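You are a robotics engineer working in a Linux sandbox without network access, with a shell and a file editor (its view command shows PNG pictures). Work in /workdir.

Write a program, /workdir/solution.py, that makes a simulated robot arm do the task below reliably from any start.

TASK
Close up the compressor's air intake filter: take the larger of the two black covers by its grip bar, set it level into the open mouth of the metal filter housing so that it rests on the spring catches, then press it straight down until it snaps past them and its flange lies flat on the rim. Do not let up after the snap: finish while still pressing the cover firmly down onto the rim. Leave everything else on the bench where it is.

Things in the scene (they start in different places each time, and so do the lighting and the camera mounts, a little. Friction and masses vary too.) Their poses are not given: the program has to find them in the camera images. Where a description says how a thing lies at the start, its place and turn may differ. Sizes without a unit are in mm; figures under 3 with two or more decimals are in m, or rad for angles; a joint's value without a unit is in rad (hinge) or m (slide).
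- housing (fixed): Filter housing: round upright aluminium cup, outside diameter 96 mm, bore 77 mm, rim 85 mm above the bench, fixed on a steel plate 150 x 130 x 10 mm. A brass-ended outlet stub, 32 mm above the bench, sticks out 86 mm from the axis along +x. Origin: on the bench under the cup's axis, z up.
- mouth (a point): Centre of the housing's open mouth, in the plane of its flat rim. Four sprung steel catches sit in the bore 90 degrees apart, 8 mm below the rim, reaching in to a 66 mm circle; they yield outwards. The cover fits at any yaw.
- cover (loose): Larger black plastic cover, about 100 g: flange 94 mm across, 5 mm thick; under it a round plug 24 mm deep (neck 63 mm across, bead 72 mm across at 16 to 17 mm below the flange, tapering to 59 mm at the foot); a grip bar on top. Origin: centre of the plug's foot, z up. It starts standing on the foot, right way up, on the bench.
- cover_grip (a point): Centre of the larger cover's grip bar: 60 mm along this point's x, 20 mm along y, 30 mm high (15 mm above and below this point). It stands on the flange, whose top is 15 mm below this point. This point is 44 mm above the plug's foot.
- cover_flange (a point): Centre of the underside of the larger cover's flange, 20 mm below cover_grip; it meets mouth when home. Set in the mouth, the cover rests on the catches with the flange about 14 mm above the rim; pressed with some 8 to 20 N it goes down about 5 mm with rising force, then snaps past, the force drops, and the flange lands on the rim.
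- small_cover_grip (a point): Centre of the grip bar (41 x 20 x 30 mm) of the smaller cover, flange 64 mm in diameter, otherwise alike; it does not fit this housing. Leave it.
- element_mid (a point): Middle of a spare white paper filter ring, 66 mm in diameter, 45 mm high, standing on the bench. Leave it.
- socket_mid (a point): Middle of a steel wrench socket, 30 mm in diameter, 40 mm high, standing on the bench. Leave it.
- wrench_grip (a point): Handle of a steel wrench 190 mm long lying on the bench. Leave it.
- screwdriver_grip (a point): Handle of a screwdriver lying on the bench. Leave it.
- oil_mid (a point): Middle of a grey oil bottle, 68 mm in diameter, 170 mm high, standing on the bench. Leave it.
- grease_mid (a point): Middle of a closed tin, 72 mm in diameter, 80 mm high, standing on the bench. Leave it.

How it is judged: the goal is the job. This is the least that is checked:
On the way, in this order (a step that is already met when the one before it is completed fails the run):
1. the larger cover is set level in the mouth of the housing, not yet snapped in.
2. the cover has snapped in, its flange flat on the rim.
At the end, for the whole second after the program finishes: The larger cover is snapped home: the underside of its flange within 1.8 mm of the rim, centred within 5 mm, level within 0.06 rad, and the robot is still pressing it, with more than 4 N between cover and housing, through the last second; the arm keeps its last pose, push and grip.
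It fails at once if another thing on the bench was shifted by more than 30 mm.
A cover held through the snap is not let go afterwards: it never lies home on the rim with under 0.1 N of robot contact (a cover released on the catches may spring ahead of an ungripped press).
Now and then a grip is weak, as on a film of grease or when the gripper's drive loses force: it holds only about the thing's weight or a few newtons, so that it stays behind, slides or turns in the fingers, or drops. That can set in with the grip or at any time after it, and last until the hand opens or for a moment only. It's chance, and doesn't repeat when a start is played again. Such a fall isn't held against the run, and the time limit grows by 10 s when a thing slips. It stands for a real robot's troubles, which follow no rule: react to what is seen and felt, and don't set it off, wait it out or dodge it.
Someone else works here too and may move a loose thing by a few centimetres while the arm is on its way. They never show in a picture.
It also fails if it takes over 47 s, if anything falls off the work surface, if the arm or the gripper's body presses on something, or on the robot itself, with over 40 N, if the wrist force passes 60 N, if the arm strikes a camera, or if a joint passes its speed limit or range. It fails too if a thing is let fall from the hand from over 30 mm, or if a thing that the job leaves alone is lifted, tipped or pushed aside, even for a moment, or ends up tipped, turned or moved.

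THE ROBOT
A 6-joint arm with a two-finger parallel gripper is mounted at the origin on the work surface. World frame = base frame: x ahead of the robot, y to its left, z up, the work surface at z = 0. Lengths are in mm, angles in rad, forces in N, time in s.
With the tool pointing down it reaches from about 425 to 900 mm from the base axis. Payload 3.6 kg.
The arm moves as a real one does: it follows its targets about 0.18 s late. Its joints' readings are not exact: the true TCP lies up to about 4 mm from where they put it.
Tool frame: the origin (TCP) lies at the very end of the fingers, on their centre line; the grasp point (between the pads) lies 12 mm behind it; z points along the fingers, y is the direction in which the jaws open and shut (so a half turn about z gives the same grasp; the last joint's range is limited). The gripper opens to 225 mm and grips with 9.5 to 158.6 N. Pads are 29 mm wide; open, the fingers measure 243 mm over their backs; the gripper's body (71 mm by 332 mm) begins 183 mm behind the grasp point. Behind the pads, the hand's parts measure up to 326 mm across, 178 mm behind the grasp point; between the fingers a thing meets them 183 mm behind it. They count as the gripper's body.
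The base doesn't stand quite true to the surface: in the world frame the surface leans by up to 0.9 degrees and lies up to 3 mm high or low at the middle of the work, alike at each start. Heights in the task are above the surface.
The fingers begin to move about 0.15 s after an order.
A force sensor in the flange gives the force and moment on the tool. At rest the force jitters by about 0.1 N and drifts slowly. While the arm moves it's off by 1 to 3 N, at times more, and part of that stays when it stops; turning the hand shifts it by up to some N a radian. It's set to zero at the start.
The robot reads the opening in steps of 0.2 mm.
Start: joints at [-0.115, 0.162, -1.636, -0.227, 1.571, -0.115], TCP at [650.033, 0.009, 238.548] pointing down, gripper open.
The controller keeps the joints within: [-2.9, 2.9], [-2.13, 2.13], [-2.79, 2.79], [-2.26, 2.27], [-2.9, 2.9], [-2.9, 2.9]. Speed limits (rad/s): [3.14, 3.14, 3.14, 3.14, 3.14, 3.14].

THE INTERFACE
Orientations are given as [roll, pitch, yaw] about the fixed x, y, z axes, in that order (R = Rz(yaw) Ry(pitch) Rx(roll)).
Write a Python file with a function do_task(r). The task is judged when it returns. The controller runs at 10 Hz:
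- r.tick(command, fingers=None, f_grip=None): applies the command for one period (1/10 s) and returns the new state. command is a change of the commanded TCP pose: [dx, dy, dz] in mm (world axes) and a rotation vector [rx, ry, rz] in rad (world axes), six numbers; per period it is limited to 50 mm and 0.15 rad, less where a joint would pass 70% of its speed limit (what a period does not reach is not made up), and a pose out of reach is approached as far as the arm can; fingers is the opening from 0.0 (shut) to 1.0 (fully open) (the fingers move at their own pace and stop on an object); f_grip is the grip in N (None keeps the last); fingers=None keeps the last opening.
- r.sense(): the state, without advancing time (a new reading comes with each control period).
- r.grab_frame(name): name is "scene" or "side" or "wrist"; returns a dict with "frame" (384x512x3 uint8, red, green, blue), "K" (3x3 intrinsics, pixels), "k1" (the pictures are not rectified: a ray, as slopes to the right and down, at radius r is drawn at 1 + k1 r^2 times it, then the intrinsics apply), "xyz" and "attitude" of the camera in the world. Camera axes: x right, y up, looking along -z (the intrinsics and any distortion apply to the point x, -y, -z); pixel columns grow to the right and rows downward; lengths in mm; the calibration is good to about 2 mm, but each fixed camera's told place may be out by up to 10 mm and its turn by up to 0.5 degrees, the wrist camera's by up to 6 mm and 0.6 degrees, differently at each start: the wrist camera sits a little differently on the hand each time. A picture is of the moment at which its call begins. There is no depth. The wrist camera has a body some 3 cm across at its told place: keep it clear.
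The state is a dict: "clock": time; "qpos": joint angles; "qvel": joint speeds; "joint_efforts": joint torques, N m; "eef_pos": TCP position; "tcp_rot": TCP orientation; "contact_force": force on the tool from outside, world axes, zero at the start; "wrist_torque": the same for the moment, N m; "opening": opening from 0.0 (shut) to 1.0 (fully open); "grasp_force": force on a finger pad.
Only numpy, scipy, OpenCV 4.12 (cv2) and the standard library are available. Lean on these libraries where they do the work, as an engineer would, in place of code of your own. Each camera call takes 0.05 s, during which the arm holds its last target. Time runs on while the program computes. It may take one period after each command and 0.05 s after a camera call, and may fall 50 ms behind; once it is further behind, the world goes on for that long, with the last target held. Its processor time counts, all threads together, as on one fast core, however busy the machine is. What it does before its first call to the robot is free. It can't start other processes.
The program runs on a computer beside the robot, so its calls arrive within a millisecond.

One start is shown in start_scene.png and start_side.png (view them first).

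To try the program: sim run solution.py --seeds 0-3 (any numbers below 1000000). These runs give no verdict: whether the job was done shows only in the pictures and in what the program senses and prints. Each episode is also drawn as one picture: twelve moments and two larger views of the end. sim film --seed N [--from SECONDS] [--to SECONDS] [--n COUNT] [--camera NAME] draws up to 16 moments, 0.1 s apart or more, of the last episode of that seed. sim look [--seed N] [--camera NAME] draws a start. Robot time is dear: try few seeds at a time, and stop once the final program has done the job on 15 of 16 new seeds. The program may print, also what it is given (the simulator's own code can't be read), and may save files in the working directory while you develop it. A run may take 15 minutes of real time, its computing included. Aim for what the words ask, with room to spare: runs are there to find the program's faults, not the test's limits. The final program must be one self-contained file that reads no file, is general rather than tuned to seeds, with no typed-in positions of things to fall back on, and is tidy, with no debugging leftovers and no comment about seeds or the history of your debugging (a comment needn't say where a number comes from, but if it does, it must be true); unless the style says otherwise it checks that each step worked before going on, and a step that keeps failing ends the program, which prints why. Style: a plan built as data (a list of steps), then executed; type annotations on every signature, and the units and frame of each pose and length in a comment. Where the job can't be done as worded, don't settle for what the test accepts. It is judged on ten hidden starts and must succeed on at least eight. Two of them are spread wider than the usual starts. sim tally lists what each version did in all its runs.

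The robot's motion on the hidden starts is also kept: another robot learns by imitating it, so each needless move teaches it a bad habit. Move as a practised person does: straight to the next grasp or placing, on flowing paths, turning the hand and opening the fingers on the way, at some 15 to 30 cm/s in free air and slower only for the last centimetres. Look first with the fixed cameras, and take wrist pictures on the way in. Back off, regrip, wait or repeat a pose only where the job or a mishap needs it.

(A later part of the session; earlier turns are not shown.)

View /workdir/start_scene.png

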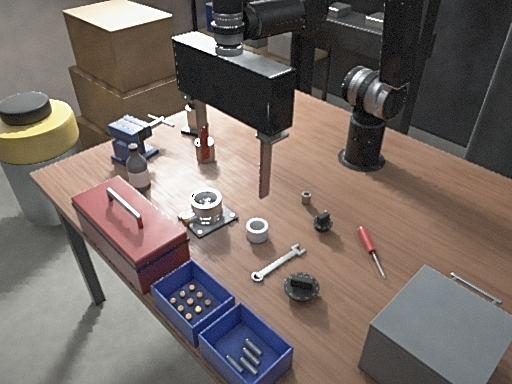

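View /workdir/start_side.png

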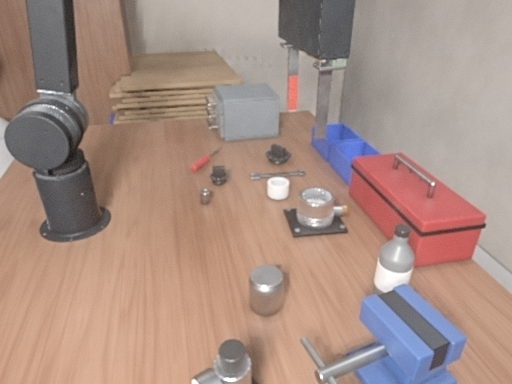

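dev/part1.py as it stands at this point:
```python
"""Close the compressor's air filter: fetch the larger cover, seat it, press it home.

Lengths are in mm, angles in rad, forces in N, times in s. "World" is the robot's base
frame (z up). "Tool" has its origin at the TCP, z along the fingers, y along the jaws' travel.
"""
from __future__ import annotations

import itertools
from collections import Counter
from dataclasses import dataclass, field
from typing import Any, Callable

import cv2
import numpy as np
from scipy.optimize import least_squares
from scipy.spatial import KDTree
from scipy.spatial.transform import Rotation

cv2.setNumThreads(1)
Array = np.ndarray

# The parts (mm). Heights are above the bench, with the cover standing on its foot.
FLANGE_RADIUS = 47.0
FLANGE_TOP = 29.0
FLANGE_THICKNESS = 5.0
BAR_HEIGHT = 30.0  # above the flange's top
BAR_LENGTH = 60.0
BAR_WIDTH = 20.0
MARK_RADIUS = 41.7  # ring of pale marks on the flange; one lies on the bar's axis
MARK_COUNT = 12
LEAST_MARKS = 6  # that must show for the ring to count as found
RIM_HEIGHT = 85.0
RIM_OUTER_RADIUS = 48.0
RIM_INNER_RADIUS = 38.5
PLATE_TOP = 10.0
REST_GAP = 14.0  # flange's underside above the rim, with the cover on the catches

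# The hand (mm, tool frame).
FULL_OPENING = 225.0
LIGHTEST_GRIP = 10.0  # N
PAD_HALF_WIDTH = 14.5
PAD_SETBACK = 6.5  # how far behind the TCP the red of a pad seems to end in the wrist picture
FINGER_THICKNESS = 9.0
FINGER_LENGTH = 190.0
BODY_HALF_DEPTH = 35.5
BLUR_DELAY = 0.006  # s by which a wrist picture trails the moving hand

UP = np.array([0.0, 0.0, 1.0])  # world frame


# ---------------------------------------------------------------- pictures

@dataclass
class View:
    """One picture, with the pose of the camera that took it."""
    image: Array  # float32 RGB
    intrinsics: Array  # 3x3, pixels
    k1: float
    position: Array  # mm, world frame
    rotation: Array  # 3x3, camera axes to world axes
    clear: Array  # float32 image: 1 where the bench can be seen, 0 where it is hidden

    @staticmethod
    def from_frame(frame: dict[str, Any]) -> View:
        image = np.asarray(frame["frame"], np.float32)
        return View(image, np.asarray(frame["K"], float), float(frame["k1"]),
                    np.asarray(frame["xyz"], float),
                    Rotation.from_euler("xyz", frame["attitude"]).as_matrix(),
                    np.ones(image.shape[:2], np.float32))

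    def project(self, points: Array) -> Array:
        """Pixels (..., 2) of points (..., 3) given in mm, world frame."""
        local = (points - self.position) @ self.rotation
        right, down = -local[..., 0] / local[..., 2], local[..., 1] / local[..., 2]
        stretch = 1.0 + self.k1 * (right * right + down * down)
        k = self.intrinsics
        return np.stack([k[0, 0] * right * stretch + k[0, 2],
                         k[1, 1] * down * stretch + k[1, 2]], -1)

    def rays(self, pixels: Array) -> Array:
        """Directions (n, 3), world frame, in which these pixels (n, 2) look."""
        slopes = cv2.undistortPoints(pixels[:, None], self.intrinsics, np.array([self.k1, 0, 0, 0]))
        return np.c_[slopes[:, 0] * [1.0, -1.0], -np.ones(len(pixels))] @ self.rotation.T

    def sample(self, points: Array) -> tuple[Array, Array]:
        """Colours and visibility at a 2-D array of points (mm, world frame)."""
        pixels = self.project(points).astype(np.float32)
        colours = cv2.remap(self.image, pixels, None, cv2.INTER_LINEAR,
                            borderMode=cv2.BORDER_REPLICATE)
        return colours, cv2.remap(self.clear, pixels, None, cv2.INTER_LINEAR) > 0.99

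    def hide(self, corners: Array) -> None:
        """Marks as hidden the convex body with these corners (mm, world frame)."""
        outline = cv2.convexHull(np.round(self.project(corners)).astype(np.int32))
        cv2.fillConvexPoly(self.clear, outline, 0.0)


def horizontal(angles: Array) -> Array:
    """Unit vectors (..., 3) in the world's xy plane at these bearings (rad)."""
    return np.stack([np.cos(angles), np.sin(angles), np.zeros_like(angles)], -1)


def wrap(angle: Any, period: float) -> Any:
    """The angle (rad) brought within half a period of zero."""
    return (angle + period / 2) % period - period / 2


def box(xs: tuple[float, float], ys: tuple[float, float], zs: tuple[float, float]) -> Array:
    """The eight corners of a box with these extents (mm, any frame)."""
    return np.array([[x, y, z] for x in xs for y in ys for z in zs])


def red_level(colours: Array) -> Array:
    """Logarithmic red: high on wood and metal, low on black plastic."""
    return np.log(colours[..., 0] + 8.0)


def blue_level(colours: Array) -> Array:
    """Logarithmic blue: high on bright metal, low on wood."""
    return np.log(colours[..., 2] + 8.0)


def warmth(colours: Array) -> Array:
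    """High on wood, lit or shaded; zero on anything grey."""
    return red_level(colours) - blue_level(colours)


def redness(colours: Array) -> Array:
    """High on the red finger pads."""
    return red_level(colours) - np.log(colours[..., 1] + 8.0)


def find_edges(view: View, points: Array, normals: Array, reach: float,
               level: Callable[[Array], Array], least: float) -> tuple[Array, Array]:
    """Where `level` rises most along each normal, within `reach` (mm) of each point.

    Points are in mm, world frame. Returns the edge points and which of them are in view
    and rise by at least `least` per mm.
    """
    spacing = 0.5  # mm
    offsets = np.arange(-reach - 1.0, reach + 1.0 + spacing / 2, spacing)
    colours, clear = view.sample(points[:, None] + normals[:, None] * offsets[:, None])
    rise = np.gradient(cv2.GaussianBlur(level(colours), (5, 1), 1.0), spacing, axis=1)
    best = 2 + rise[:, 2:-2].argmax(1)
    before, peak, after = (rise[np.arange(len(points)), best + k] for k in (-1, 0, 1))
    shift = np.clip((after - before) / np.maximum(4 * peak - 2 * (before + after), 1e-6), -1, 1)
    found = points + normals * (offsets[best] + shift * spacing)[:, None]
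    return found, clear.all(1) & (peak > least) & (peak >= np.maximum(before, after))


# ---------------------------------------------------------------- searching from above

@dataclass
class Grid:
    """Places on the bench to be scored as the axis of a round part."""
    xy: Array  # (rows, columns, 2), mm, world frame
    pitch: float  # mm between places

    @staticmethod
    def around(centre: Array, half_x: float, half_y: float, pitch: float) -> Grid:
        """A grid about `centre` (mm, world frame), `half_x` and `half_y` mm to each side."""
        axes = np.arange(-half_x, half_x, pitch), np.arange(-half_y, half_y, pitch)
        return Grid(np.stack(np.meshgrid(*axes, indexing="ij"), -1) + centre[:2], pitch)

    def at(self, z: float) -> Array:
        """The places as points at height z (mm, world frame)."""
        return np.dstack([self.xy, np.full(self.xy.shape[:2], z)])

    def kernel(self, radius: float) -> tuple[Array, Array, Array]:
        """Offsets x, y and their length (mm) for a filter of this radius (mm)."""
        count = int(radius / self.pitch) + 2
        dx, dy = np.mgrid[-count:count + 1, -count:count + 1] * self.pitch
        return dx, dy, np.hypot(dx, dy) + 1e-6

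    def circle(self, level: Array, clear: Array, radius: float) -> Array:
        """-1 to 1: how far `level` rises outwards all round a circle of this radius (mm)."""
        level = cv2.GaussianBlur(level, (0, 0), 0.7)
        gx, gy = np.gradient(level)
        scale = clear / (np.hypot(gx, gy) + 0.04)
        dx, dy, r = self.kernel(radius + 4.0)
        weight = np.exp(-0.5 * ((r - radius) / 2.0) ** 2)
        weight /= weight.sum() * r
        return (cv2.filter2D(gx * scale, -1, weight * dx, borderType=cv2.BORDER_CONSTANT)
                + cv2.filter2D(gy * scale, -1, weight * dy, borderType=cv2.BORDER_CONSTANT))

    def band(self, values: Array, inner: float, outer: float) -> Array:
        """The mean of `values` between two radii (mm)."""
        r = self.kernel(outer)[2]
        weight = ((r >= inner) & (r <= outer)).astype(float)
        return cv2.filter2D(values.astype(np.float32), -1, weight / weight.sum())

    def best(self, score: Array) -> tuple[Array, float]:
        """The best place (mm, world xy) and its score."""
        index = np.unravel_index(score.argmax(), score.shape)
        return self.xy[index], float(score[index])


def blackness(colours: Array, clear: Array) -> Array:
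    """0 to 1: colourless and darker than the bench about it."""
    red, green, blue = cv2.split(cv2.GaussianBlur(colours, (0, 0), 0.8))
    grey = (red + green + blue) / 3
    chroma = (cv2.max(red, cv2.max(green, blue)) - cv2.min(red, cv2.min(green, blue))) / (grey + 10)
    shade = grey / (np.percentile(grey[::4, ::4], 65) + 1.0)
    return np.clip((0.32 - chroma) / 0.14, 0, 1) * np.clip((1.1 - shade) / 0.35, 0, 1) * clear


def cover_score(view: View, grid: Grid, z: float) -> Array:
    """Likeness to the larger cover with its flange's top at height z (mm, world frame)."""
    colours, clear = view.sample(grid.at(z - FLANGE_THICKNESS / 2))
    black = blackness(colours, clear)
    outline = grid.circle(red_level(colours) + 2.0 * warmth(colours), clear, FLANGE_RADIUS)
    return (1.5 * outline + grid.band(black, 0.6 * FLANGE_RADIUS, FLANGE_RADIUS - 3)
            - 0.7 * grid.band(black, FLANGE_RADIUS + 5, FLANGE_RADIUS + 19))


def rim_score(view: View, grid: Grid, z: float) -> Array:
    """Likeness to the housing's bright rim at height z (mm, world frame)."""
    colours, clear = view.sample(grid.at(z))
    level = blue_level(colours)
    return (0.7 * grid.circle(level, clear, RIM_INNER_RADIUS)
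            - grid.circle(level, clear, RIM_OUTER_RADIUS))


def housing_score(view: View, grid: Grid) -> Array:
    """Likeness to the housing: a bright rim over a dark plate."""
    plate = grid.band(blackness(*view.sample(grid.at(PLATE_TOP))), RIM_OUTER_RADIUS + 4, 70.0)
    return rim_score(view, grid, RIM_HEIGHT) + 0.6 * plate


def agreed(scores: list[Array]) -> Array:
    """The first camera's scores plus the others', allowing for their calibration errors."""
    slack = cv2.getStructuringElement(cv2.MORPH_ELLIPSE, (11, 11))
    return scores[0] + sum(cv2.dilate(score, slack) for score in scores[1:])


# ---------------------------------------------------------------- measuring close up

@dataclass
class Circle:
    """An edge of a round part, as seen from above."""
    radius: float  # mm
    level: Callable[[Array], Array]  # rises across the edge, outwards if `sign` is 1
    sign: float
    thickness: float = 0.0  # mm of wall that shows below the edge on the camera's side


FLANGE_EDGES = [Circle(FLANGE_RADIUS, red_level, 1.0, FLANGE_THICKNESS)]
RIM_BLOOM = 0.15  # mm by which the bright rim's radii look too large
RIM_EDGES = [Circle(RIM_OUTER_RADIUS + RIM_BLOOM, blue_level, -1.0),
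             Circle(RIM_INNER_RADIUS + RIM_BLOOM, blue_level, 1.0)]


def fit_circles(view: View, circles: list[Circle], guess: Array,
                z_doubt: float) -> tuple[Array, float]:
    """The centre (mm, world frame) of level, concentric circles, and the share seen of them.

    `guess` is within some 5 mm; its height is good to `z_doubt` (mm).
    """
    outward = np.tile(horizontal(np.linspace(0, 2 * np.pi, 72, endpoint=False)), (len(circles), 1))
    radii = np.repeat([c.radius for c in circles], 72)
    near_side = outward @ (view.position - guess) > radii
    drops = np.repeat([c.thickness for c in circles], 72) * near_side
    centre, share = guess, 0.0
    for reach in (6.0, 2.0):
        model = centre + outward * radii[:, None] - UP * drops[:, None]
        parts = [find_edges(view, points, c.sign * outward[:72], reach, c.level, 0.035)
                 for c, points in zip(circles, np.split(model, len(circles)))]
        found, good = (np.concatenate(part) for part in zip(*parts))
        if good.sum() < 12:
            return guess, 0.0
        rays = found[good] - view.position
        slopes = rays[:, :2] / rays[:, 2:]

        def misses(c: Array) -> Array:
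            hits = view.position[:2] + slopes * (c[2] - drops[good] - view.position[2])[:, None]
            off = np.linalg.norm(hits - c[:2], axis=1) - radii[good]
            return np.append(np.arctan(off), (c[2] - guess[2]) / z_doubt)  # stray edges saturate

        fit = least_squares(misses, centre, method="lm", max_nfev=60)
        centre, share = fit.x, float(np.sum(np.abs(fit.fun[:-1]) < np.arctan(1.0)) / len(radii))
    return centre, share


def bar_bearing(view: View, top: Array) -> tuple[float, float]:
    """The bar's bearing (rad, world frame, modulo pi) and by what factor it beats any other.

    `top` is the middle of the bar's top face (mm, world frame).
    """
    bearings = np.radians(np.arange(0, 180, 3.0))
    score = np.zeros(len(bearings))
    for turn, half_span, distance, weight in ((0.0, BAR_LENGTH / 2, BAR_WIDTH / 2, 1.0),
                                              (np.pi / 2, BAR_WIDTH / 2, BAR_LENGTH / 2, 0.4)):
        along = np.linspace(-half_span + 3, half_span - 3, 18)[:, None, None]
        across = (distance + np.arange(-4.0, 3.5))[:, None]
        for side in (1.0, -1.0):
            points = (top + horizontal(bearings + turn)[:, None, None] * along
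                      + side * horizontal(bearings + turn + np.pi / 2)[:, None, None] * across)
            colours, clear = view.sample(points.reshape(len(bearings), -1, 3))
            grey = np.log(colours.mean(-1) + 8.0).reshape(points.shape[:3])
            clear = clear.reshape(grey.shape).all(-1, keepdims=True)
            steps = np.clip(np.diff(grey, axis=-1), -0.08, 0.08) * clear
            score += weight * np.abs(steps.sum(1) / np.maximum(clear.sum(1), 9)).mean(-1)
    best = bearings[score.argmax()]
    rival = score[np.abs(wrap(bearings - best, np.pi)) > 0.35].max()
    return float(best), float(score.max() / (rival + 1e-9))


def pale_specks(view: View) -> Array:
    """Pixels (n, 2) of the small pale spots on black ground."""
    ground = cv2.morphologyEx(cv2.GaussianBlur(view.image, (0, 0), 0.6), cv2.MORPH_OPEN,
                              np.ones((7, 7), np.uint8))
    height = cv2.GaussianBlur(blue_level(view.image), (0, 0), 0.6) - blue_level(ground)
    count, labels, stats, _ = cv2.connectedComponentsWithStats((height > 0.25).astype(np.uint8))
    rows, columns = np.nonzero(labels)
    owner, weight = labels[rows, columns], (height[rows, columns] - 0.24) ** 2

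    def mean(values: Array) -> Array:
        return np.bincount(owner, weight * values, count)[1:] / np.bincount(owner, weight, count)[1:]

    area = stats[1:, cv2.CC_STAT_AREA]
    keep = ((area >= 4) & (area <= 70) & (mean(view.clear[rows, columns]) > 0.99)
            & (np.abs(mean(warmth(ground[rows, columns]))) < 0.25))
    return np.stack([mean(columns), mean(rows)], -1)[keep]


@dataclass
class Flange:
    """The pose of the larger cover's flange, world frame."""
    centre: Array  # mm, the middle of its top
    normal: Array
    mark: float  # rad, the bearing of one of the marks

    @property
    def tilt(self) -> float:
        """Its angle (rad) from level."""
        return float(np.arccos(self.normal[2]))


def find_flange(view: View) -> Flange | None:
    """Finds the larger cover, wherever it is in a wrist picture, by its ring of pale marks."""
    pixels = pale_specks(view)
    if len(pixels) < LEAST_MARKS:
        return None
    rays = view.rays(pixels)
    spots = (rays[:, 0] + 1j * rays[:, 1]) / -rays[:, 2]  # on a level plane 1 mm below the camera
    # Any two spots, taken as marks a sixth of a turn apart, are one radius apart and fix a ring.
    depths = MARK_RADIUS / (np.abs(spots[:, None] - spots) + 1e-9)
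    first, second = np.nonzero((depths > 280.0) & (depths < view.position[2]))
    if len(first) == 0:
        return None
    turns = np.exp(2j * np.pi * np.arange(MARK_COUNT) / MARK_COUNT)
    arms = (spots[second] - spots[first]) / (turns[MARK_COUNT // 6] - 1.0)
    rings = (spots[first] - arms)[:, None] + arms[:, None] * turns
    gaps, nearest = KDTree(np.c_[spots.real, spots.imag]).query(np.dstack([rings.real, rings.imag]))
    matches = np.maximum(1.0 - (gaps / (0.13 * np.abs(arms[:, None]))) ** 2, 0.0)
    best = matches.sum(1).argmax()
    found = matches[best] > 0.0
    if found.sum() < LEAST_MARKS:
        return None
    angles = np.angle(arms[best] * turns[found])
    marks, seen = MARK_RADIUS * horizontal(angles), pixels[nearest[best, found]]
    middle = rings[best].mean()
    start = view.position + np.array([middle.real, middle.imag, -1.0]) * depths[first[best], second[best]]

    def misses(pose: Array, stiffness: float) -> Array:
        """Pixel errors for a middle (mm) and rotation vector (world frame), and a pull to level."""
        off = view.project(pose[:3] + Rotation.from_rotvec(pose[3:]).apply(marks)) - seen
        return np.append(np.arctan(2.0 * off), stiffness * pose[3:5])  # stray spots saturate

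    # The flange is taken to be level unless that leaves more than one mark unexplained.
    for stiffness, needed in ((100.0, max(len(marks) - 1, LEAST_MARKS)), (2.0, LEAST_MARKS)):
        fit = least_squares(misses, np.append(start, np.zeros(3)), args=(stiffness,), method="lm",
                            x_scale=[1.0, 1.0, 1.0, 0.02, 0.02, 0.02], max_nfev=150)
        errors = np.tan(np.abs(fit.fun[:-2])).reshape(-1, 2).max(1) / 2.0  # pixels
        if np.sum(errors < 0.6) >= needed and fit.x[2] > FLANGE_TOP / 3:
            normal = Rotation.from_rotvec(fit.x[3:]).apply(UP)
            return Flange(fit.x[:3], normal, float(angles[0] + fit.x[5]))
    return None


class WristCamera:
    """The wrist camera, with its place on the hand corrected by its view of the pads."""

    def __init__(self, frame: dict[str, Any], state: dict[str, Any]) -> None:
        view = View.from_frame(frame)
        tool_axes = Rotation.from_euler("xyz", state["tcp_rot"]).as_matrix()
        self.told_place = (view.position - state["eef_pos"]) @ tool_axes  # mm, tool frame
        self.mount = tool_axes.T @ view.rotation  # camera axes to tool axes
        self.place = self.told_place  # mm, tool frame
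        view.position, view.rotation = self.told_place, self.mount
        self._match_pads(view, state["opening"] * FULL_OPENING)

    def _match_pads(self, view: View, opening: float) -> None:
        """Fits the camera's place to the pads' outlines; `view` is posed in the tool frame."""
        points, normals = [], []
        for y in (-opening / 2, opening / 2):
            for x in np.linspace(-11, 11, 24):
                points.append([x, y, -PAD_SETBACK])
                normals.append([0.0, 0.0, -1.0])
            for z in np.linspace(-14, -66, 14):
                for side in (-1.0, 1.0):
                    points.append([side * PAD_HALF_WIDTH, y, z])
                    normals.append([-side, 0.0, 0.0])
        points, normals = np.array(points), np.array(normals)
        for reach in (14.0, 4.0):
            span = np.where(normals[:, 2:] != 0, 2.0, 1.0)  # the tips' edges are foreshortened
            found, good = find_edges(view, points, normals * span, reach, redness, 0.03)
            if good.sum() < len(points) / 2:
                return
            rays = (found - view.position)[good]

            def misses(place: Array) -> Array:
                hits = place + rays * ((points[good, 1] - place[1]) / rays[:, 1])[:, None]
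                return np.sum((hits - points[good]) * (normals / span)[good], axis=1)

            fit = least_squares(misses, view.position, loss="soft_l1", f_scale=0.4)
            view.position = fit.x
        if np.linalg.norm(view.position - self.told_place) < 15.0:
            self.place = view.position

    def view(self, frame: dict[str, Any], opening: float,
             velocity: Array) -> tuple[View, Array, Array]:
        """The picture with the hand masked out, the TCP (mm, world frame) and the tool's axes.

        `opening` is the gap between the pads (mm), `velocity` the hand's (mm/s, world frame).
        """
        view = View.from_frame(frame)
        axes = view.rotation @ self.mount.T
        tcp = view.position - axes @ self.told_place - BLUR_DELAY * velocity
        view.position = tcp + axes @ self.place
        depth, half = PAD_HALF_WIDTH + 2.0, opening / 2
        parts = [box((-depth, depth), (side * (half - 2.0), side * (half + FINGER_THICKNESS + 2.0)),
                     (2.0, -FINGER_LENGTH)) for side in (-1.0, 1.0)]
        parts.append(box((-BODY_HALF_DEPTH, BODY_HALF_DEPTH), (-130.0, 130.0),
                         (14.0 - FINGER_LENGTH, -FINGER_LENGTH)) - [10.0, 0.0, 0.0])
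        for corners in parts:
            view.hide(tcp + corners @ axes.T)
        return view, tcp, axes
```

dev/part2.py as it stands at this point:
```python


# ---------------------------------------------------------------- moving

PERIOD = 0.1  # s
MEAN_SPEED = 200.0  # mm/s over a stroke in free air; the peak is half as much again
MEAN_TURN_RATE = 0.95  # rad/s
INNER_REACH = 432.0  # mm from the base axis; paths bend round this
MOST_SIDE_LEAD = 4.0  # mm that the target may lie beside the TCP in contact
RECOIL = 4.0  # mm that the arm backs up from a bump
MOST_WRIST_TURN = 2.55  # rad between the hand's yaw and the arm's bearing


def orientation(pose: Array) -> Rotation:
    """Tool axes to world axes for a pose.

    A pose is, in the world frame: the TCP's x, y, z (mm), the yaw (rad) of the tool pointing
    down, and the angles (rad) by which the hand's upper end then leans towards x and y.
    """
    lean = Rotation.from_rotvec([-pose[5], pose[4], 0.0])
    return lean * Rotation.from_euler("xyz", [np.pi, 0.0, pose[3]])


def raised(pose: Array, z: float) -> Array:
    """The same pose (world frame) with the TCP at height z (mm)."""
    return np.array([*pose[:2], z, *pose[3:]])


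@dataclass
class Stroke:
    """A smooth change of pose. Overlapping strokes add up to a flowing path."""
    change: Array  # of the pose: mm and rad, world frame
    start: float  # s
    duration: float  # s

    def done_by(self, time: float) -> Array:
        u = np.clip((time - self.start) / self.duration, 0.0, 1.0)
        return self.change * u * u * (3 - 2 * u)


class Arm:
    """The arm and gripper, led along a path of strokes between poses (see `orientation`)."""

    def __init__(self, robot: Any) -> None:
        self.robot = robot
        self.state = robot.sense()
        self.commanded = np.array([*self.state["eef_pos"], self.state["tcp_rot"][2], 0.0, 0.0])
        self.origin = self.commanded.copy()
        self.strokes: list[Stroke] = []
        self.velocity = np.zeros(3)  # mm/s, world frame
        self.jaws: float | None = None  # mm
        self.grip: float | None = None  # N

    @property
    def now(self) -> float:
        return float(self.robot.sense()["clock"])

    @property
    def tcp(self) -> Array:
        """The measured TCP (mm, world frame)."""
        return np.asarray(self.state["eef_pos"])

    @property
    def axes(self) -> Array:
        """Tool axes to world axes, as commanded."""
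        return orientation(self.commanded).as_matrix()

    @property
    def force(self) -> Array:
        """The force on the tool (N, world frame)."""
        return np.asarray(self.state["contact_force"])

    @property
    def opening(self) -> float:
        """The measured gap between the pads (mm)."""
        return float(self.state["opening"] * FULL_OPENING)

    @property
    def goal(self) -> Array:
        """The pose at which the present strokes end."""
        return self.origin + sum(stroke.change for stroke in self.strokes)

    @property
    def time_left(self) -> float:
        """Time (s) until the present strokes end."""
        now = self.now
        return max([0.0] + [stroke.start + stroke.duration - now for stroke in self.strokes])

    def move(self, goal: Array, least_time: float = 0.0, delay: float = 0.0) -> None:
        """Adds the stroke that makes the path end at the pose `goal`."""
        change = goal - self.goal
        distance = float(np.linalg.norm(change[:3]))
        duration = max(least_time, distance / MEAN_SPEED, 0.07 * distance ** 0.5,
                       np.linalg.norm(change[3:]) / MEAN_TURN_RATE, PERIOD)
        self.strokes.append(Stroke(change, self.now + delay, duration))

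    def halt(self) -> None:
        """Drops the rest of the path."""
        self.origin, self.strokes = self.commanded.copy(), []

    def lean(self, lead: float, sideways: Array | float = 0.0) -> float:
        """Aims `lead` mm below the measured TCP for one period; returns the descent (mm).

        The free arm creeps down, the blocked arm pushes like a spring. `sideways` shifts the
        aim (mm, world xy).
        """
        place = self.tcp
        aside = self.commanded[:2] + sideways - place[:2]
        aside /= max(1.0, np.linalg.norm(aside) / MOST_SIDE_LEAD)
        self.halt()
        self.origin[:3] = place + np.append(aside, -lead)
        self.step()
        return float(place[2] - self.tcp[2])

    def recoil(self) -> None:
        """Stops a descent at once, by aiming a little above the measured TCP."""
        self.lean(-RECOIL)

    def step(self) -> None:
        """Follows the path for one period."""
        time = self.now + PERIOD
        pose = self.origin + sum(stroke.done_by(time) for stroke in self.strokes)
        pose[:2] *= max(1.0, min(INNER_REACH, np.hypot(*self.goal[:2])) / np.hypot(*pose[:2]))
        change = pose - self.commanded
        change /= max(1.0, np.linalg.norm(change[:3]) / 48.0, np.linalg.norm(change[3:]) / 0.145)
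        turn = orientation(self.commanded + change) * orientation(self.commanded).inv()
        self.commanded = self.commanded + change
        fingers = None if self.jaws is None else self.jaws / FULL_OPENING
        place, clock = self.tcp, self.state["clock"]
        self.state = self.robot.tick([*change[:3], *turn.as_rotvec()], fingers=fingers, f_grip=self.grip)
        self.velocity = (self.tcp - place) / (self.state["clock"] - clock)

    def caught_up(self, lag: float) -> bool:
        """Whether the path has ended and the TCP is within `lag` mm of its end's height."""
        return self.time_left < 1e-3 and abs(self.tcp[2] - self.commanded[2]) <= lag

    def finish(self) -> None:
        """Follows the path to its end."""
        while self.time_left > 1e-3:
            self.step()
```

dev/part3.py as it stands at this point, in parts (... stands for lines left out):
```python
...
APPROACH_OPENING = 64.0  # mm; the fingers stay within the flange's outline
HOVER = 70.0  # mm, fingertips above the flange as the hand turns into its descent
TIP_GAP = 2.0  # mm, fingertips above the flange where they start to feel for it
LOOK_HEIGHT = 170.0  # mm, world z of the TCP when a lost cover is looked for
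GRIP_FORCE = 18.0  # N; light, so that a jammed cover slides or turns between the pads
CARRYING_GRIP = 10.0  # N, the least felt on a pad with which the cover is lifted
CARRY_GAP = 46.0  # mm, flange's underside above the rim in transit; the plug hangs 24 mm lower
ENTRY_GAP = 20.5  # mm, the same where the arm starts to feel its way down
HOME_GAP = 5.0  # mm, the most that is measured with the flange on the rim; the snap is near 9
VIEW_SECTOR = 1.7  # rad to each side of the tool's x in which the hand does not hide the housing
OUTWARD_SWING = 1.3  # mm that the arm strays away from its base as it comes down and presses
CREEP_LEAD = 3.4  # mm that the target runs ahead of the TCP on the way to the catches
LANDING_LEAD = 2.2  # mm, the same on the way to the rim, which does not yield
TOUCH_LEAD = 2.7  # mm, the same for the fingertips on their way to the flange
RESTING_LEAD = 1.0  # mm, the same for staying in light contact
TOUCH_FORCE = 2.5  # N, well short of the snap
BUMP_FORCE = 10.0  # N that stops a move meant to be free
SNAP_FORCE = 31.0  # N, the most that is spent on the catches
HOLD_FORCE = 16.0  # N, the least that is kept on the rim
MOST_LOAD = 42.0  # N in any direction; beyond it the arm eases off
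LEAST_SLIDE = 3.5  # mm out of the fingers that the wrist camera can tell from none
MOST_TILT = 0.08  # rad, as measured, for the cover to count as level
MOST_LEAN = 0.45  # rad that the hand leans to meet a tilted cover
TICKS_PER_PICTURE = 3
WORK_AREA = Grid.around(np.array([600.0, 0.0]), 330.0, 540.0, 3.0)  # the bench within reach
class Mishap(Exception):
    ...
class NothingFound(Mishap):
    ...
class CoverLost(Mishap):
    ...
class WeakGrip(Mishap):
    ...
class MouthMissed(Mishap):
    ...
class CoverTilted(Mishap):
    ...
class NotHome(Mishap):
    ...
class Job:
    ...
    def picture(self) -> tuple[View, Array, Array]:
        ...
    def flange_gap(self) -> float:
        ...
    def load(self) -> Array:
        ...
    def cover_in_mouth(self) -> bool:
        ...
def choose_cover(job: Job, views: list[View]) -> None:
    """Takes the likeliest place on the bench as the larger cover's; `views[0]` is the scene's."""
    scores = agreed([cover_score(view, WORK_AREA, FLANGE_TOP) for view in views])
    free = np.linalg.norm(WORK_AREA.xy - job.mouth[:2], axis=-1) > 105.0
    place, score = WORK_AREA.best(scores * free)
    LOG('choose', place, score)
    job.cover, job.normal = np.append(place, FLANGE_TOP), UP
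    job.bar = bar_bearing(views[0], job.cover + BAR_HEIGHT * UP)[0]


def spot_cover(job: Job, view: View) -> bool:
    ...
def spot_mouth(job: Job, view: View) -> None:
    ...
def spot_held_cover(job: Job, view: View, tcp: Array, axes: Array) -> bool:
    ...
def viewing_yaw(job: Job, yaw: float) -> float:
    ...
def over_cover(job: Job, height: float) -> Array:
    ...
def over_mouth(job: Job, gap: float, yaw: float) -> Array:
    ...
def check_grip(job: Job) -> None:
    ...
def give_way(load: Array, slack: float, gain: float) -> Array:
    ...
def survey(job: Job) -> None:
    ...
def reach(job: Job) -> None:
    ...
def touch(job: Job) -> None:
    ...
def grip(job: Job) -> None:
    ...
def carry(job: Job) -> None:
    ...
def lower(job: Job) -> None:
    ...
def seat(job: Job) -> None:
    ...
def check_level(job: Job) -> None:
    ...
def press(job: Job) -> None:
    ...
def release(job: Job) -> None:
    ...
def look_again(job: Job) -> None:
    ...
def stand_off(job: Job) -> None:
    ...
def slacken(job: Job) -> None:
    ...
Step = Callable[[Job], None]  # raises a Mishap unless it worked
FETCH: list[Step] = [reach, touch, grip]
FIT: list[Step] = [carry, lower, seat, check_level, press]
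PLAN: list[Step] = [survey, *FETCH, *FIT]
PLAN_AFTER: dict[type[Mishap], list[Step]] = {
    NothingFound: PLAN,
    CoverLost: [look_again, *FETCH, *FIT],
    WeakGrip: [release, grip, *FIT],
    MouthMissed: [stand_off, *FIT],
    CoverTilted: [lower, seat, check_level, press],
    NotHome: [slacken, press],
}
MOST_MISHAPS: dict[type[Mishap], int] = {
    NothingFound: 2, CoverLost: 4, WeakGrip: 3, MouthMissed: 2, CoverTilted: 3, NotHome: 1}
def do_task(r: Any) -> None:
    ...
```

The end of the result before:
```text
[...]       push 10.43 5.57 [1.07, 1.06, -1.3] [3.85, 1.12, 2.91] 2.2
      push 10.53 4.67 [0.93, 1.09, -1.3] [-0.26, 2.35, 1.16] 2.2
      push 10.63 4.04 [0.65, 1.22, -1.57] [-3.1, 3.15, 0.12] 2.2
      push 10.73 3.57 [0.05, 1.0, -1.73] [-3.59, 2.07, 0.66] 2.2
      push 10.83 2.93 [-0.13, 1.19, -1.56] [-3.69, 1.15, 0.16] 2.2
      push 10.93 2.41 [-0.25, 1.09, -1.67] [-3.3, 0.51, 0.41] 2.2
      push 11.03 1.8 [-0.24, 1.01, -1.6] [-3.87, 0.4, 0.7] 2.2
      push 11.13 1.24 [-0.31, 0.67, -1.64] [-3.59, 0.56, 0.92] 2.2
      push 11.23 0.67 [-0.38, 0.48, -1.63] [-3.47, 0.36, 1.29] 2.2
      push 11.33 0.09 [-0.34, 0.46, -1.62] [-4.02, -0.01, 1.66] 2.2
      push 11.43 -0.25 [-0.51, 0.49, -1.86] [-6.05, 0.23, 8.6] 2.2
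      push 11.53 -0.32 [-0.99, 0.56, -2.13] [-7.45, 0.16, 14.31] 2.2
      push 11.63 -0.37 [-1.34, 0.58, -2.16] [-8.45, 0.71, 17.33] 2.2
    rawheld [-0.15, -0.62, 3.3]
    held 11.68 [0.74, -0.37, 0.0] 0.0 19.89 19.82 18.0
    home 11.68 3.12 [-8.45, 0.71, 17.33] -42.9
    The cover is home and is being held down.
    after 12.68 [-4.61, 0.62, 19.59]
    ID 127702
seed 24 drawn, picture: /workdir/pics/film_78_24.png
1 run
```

```bash
cd /workdir; cat dev/rec.py; grep -h upsets dev/log8.txt | cut -c1-300; python3 - <<'P'
import pickle,numpy as np
d=pickle.load(open('data/i024.pkl','rb'))
print(type(d), d.keys() if isinstance(d,dict) else d[0] if len(str(d[0]))<2000 else type(d[0]))
P
```

```text

# ---- recorder (development only) ----
class _Rec:
    def __init__(s,r): s.r=r; s.states=[]; s.frames=[]; s.cmds=[]
    def sense(s): return s.r.sense()
    def tick(s,c,fingers=None,f_grip=None):
        st=s.r.tick(c,fingers=fingers,f_grip=f_grip); s.states.append(st); s.cmds.append((list(c),fingers,f_grip)); return st
    def grab_frame(s,n):
        st=s.r.sense(); f=s.r.grab_frame(n); s.frames.append((n,st,f)); return f
_task=do_task
def do_task(r):
    import pickle,hashlib
    q=_Rec(r)
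    try: _task(q)
    finally:
        h=hashlib.md5(q.frames[0][2]['frame'].tobytes()).hexdigest()[:6]
        pickle.dump(dict(states=q.states,frames=q.frames,cmds=q.cmds),open(f'/workdir/data/tmp_{h}.pkl','wb'))
        print('ID',h)
  peaks (forces smoothed over 0.04 s; joint_speed as a share of its limit): {'wrist_N': 26.95, 'joint_speed': 0.29}; upsets: ['cover was moved 16 mm at 1.4 s']
  peaks (forces smoothed over 0.04 s; joint_speed as a share of its limit): {'wrist_N': 40.6, 'joint_speed': 0.28}; upsets: ['cover was moved 22 mm at 1.4 s']
  peaks (forces smoothed over 0.04 s; joint_speed as a share of its limit): {'wrist_N': 19.78, 'joint_speed': 0.28}; upsets: ['cover was moved 32 mm at 1.4 s']
<class 'dict'> dict_keys(['states', 'frames', 'cmds'])
```

```bash
cd /workdir; python3 - <<'P'
import pickle,numpy as np
d=pickle.load(open('data/i024.pkl','rb'))
for s,c in zip(d['states'],d['cmds']):
    if 2<s['clock']<4.3 or 5.5<s['clock']<6.6: print(round(s['clock'],2), None if c[1] is None else round(c[1]*225),c[2], round(s['opening']*225,1), round(s['grasp_force'],1), np.round(s['eef_pos'],1), np.round(s['contact_force'],1))
P
```

```text
2.03 64 None 63.9 0.0 [583.6  92.3  63.6] [0.6 1.4 0.3]
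2.18 64 None 63.9 0.0 [583.1  92.3  46.6] [0.8 1.  0.7]
2.28 27 None 63.9 0.0 [583.2  92.3  38. ] [ 0.8  1.1 -0.2]
2.38 27 None 61.0 0.0 [582.8  92.3  32.9] [0.4 2.1 0.5]
2.48 27 None 49.4 0.0 [583.   92.3  31.3] [0.9 2.2 1.2]
2.58 27 None 36.1 0.0 [583.1  92.3  30.9] [0.7 1.8 1.8]
2.68 27 None 28.2 2.5 [583.4  92.6  30.4] [0.7 2.4 5.7]
2.78 34 18.0 27.2 5.7 [584.   92.8  30.2] [-1.1  2.1 12.2]
2.88 34 18.0 29.9 4.9 [584.4  92.9  30.2] [ 1.4  2.8 10.3]
2.98 34 18.0 33.4 4.7 [584.6  93.1  30.2] [ 1.9  3.4 10.1]
3.08 0 18.0 33.8 4.5 [584.7  93.1  30.2] [ 2.1  3.3 10.1]
3.18 0 18.0 31.1 4.9 [584.7  93.1  30.2] [-0.2 -0.5 10.5]
3.28 0 18.0 19.9 33.4 [584.7  93.1  30.2] [ 0.3  1.  10.4]
3.38 0 18.0 20.1 6.0 [584.7  93.1  30.2] [1.  1.7 9.7]
3.48 0 18.0 21.8 6.1 [583.2  93.2  30.2] [ 3.4  1.7 11.4]
3.58 0 18.0 28.6 0.0 [578.1  93.5  34.1] [ 0.   1.7 -3.5]
3.73 0 18.0 22.4 0.0 [579.   93.4  53.5] [ 1.5  1.4 -2.4]
3.83 0 18.0 7.3 0.0 [579.   91.5  72.3] [ 2.   4.3 -0.3]
3.93 64 18.0 1.0 0.0 [580.2  83.6  92.4] [0.6 1.5 3.8]
4.03 64 18.0 3.5 0.0 [580.7  77.5 104.4] [0.9 0.4 1.8]
4.13 64 18.0 15.1 0.0 [581.1  74.7 109.9] [0.4 1.1 1.1]
4.23 64 18.0 28.4 0.0 [581.4  73.5 112.5] [1.1 0.8 0.3]
5.53 64 18.0 63.9 0.0 [583.1  91.6  33.4] [ 0.7  1.6 -0.6]
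5.63 27 18.0 63.9 0.0 [582.9  91.8  31.5] [1.2 1.6 0.4]
5.73 27 18.0 61.0 0.0 [582.9  91.8  31.1] [0.7 1.2 1.3]
5.83 27 18.0 49.4 1.5 [582.9  91.9  30.4] [1.2 2.6 3.4]
5.93 0 18.0 36.1 3.1 [583.4  91.8  30.3] [1.  1.7 7.6]
6.03 0 18.0 25.3 2.9 [583.5  91.8  30.3] [0.9 1.4 7.2]
6.13 0 18.0 19.9 22.5 [583.5  91.8  30.3] [0.9 1.4 6.6]
6.23 0 18.0 19.9 22.5 [583.5  91.8  30.3] [1.2 1.5 6.5]
6.33 0 18.0 19.9 22.7 [582.6  91.9  30.3] [4.1 1.2 5.7]
6.43 0 18.0 19.9 22.3 [577.4  92.1  34.3] [-0.5  1.3 -4.1]
6.58 0 18.0 19.9 22.3 [578.6  92.1  53.9] [ 2.4  1.7 -2.8]
```

```bash
cd /workdir/dev; sed -i 's/    place, score = WORK_AREA.best(scores \* free)/    place = WORK_AREA.best(scores * free)[0]/; /LOG(.choose./d' part3.py
python3 - <<'P'
s=open('part1.py').read()
s=s.replace('''        return np.bincount(owner, weight * values, count)[1:] / np.bincount(owner, weight, count)[1:]
''','''        return np.bincount(owner, weight * values, count)[1:] / mass
''').replace('''(height[rows, columns] - 0.24) ** 2
''','''(height[rows, columns] - 0.24) ** 2
    mass = np.bincount(owner, weight, count)[1:]
''')
s=s.replace('''    middle = rings[best].mean()
    start = view.position + np.array([middle.real, middle.imag, -1.0]) * depths[first[best], second[best]]
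''','''    middle, depth = rings[best].mean(), depths[first[best], second[best]]
    start = view.position + depth * np.array([middle.real, middle.imag, -1.0])
''')
open('part1.py','w').write(s)
s=open('part2.py').read()
s=s.replace('''        self.state = self.robot.tick([*change[:3], *turn.as_rotvec()], fingers=fingers, f_grip=self.grip)
''','''        command = [*change[:3], *turn.as_rotvec()]
        self.state = self.robot.tick(command, fingers=fingers, f_grip=self.grip)
''')
open('part2.py','w').write(s)
P
cat > build.sh <<'E'
cd /workdir/dev; cat part1.py part2.py part3.py | grep -v '^\s*LOG(' > ../solution.py
E
bash build.sh; cd ..; awk 'length>100{print FILENAME": "FNR": "length}' solution.py; wc -l solution.py; python3 -m pyflakes solution.py 2>&1 | head; python3 - <<'P'
import ast,re
src=open('solution.py').read(); t=ast.parse(src)
for n in ast.walk(t):
    if isinstance(n,ast.FunctionDef):
        if n.returns is None or any(a.annotation is None and a.arg!='self' for a in n.args.args): print('unannotated',n.name)
        if len(re.findall(r'\b'+n.name+r'\b',src))<2: print('unused',n.name)
for m in re.findall(r'^([A-Z_]+)\b.*=',src,re.M):
    if len(re.findall(r'\b'+m+r'\b',src))<2: print('unused',m)
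P
grep -n -i 'seed\|debug\|LOG\b' solution.py
```

```text
1043 solution.py
unused do_task
115:    return np.log(colours[..., 0] + 8.0)
120:    return np.log(colours[..., 2] + 8.0)
130:    return red_level(colours) - np.log(colours[..., 1] + 8.0)
299:            grey = np.log(colours.mean(-1) + 8.0).reshape(points.shape[:3])
```

```bash
cd /workdir; sim run solution.py --seeds 100-103
```

```text
seed 100: ran (11.8 s, 0.2 s of it while the program computed)
  peaks (forces smoothed over 0.04 s; joint_speed as a share of its limit): {'wrist_N': 23.29, 'joint_speed': 0.2}
  printed:
    The cover is home and is being held down.
seed 101: ran (10.92 s, 0.22 s of it while the program computed)
  peaks (forces smoothed over 0.04 s; joint_speed as a share of its limit): {'wrist_N': 17.19, 'joint_speed': 0.37}
  printed:
    The cover is home and is being held down.
seed 102: ran (10.3 s, 0.2 s of it while the program computed)
  peaks (forces smoothed over 0.04 s; joint_speed as a share of its limit): {'wrist_N': 16.87, 'joint_speed': 0.43}; upsets: ['cover was moved 26 mm at 0.8 s']
  printed:
    The cover is home and is being held down.
seed 103: ran (11.65 s, 0.2 s of it while the program computed)
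  peaks (forces smoothed over 0.04 s; joint_speed as a share of its limit): {'wrist_N': 16.55, 'joint_speed': 0.29}; upsets: ['cover was moved 18 mm at 1.0 s']
  printed:
    The cover is home and is being held down.
seed 100 drawn, picture: /workdir/pics/film_82_100.png
seed 101 drawn, picture: /workdir/pics/film_82_101.png
seed 102 drawn, picture: /workdir/pics/film_82_102.png
seed 103 drawn, picture: /workdir/pics/film_82_103.png
4 run
```

View /workdir/pics/film_82_100.png

```bash
cd /workdir; sim film --seed 102 --from 6.5 --to 10.3 --n 12 --camera side
```

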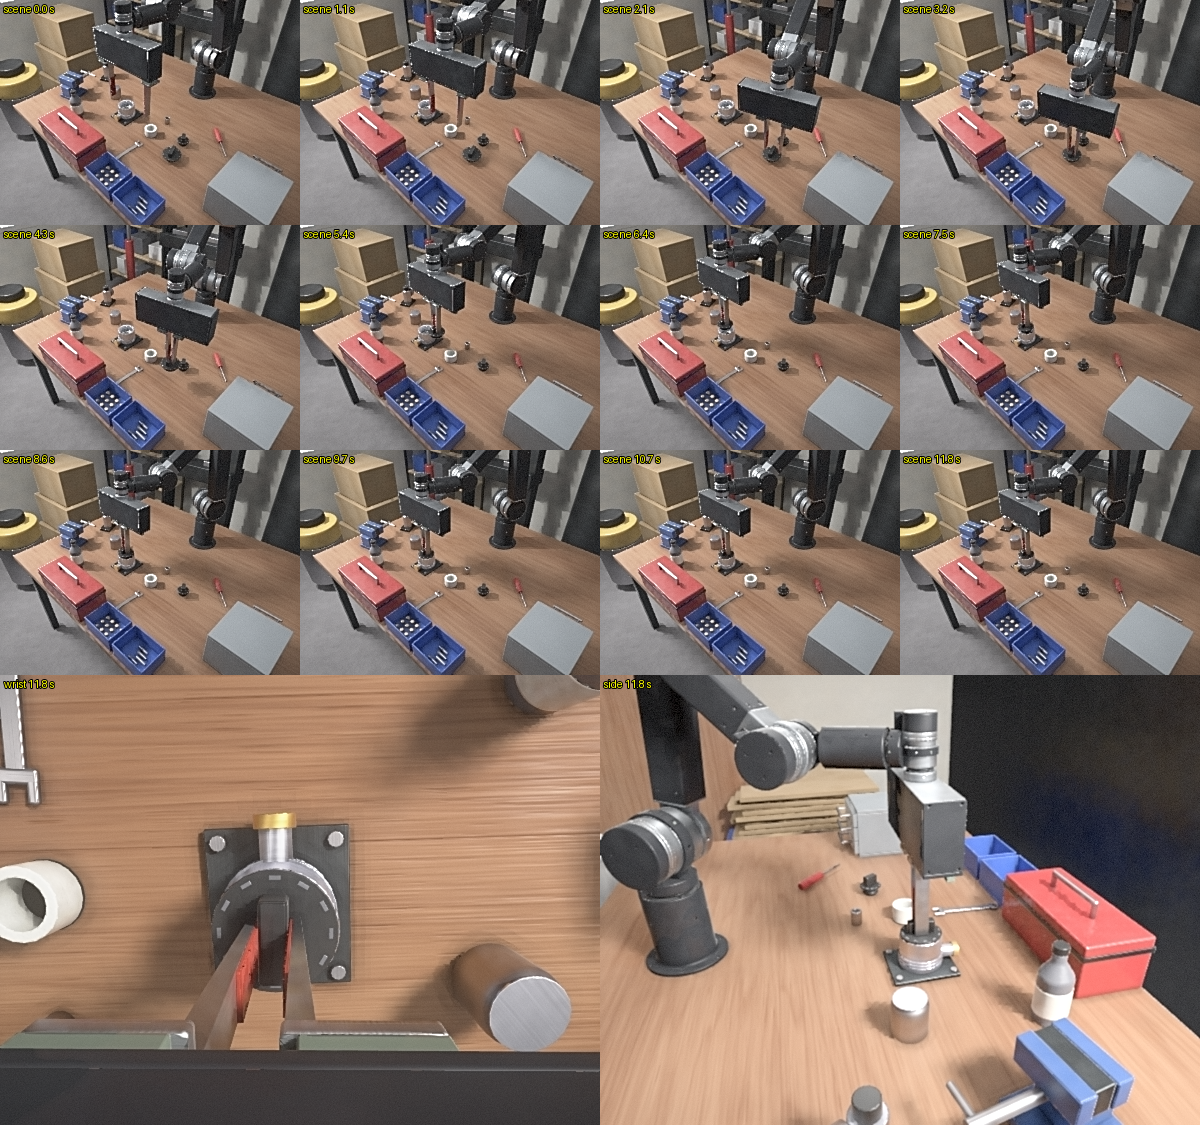

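```text
picture: /workdir/pics/part_2_102.png
```

View /workdir/pics/part_2_102.png

```bash
cd /workdir; sim run solution.py --seeds 104-109
```

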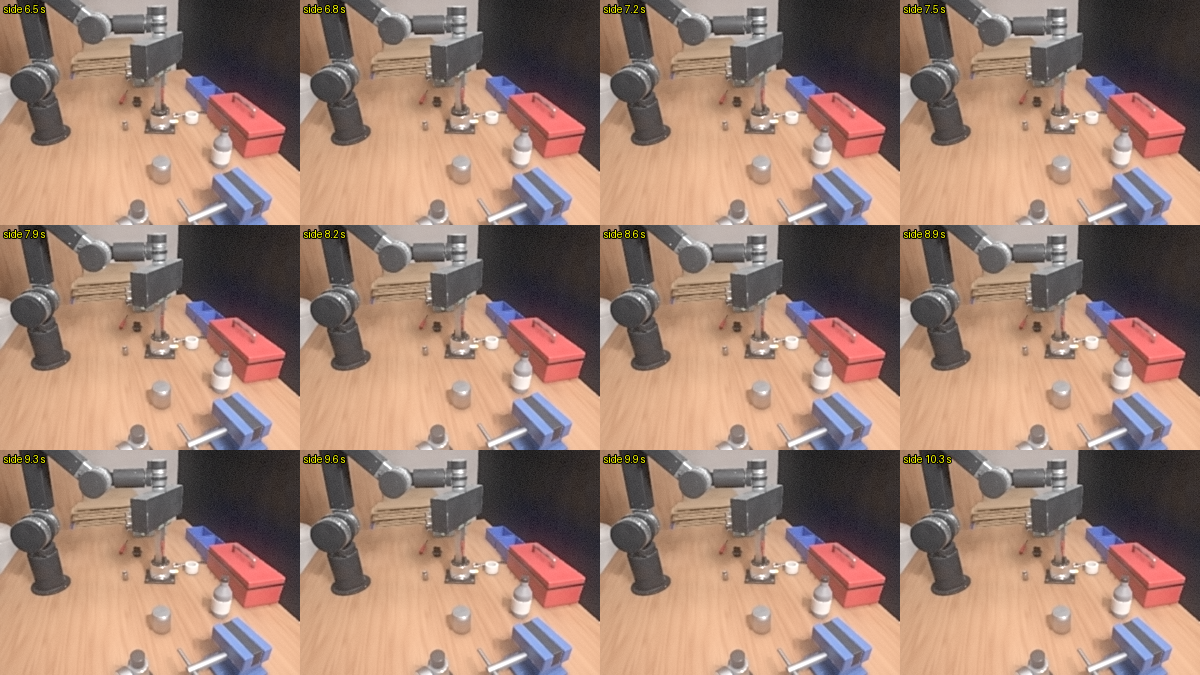

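```text
seed 104: ran (10.67 s, 0.23 s of it while the program computed)
  peaks (forces smoothed over 0.04 s; joint_speed as a share of its limit): {'wrist_N': 16.16, 'joint_speed': 0.57}
  printed:
    The cover is home and is being held down.
seed 105: ran (11.98 s, 0.18 s of it while the program computed)
  peaks (forces smoothed over 0.04 s; joint_speed as a share of its limit): {'wrist_N': 18.28, 'joint_speed': 0.57}; upsets: ['cover was moved 29 mm at 1.4 s']
  printed:
    The cover is home and is being held down.
seed 106: ran (12.17 s, 0.23 s of it while the program computed)
  peaks (forces smoothed over 0.04 s; joint_speed as a share of its limit): {'wrist_N': 17.57, 'joint_speed': 0.38}
  printed:
    The cover is home and is being held down.
seed 107: ran (10.42 s, 0.22 s of it while the program computed)
  peaks (forces smoothed over 0.04 s; joint_speed as a share of its limit): {'wrist_N': 19.63, 'joint_speed': 0.55}
  printed:
    The cover is home and is being held down.
seed 108: ran (10.94 s, 0.19 s of it while the program computed)
  peaks (forces smoothed over 0.04 s; joint_speed as a share of its limit): {'wrist_N': 16.85, 'joint_speed': 0.23}; upsets: ['cover was moved 27 mm at 0.8 s']
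  printed:
    The cover is home and is being held down.
seed 109: ran (11.88 s, 0.18 s of it while the program computed)
  peaks (forces smoothed over 0.04 s; joint_speed as a share of its limit): {'wrist_N': 16.4, 'joint_speed': 0.41}
  printed:
    The cover is home and is being held down.
seed 104 drawn, picture: /workdir/pics/film_88_104.png
seed 105 drawn, picture: /workdir/pics/film_88_105.png
seed 106 drawn, picture: /workdir/pics/film_88_106.png
seed 107 drawn, picture: /workdir/pics/film_88_107.png
seed 108 drawn, picture: /workdir/pics/film_88_108.png
seed 109 drawn, picture: /workdir/pics/film_88_109.png
6 run
```

```bash
cd /workdir; sim run solution.py --seeds 110-115; sim tally | tail -4
```

```text
seed 110: ran (10.65 s, 0.2 s of it while the program computed)
  peaks (forces smoothed over 0.04 s; joint_speed as a share of its limit): {'wrist_N': 18.15, 'joint_speed': 0.53}
  printed:
    The cover is home and is being held down.
seed 111: ran (11.11 s, 0.21 s of it while the program computed)
  peaks (forces smoothed over 0.04 s; joint_speed as a share of its limit): {'wrist_N': 16.92, 'joint_speed': 0.47}
  printed:
    The cover is home and is being held down.
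seed 112: ran (10.66 s, 0.21 s of it while the program computed)
  peaks (forces smoothed over 0.04 s; joint_speed as a share of its limit): {'wrist_N': 19.08, 'joint_speed': 0.27}
  printed:
    The cover is home and is being held down.
seed 113: ran (12.39 s, 0.19 s of it while the program computed)
  peaks (forces smoothed over 0.04 s; joint_speed as a share of its limit): {'wrist_N': 16.67, 'joint_speed': 0.31}
  printed:
    The cover is home and is being held down.
seed 114: ran (12.2 s, 0.2 s of it while the program computed)
  peaks (forces smoothed over 0.04 s; joint_speed as a share of its limit): {'wrist_N': 20.09, 'joint_speed': 0.28}
  printed:
    The cover is home and is being held down.
seed 115: ran (9.83 s, 0.18 s of it while the program computed)
  peaks (forces smoothed over 0.04 s; joint_speed as a share of its limit): {'wrist_N': 16.43, 'joint_speed': 0.21}
  printed:
    The cover is home and is being held down.
seed 110 drawn, picture: /workdir/pics/film_94_110.png
seed 111 drawn, picture: /workdir/pics/film_94_111.png
seed 112 drawn, picture: /workdir/pics/film_94_112.png
seed 113 drawn, picture: /workdir/pics/film_94_113.png
seed 114 drawn, picture: /workdir/pics/film_94_114.png
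seed 115 drawn, picture: /workdir/pics/film_94_115.png
6 run
version 20, dev/_prog.py: 1 runs, on seeds 20; peak wrist force 47 N, highest fall 15 mm, largest shift of a thing to be left alone 0 mm
version 21, dev/_prog.py: 1 runs, on seeds 20; peak wrist force 47 N, highest fall 11 mm, largest shift of a thing to be left alone 0 mm
version 22, dev/_prog.py: 1 runs, on seeds 24; peak wrist force 29 N, highest fall 0 mm, largest shift of a thing to be left alone 0 mm
version 23, solution.py as it stands: 16 runs, on seeds 100-115; peak wrist force 23 N, highest fall 0 mm, largest shift of a thing to be left alone 0 mm
```

```bash
cd /workdir; python3 - <<'P'
import cv2,glob,numpy as np
tiles=[]
for s in range(100,116):
    im=cv2.imread(sorted(glob.glob(f'pics/film_*_{s}.png'))[-1])[675:,600:]
    # locate the housing by its dark plate / bright cup: crop a generous fixed window
    t=cv2.resize(im[185:335,235:395],None,fx=2.3,fy=2.3,interpolation=cv2.INTER_CUBIC)
    cv2.putText(t,str(s),(4,20),0,0.7,(0,255,255),2); tiles.append(t)
cv2.imwrite('pics/ends.png',np.vstack([np.hstack(tiles[i:i+4]) for i in range(0,16,4)]))
P
```

View /workdir/pics/ends.png

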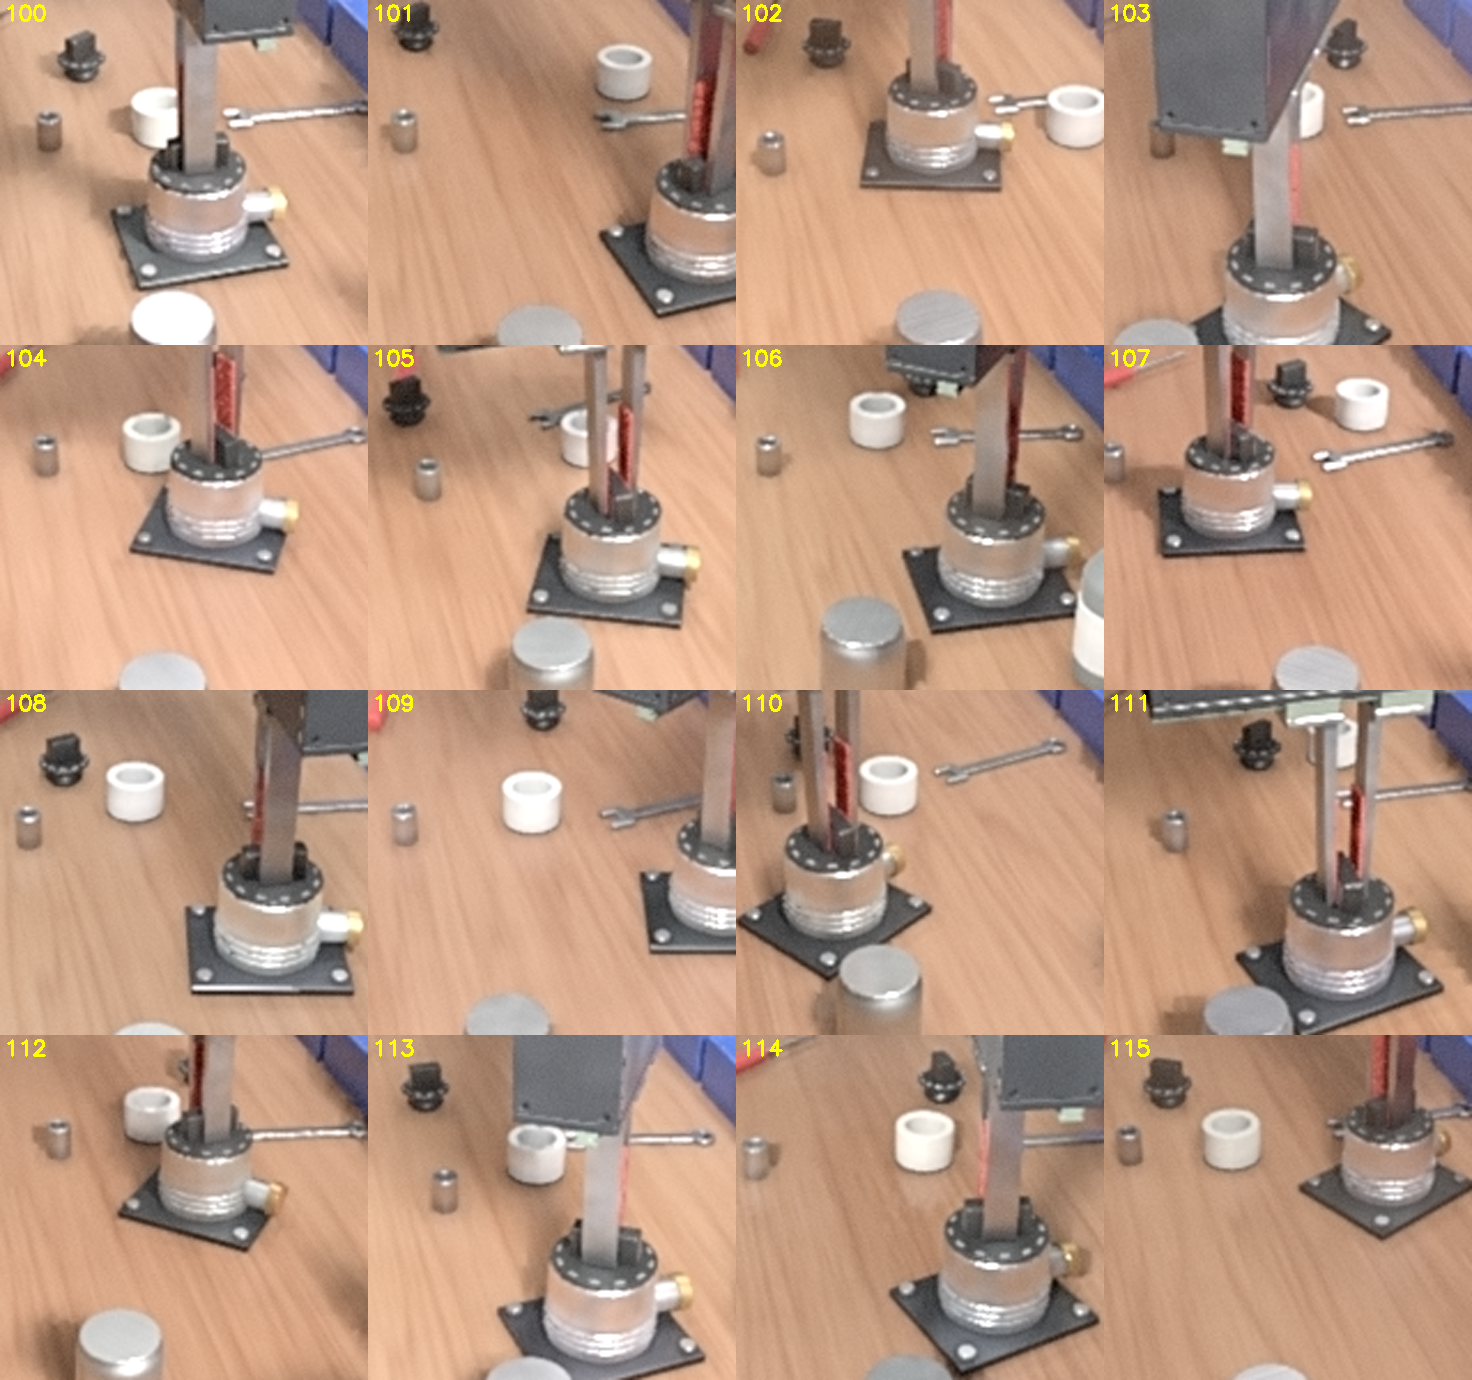

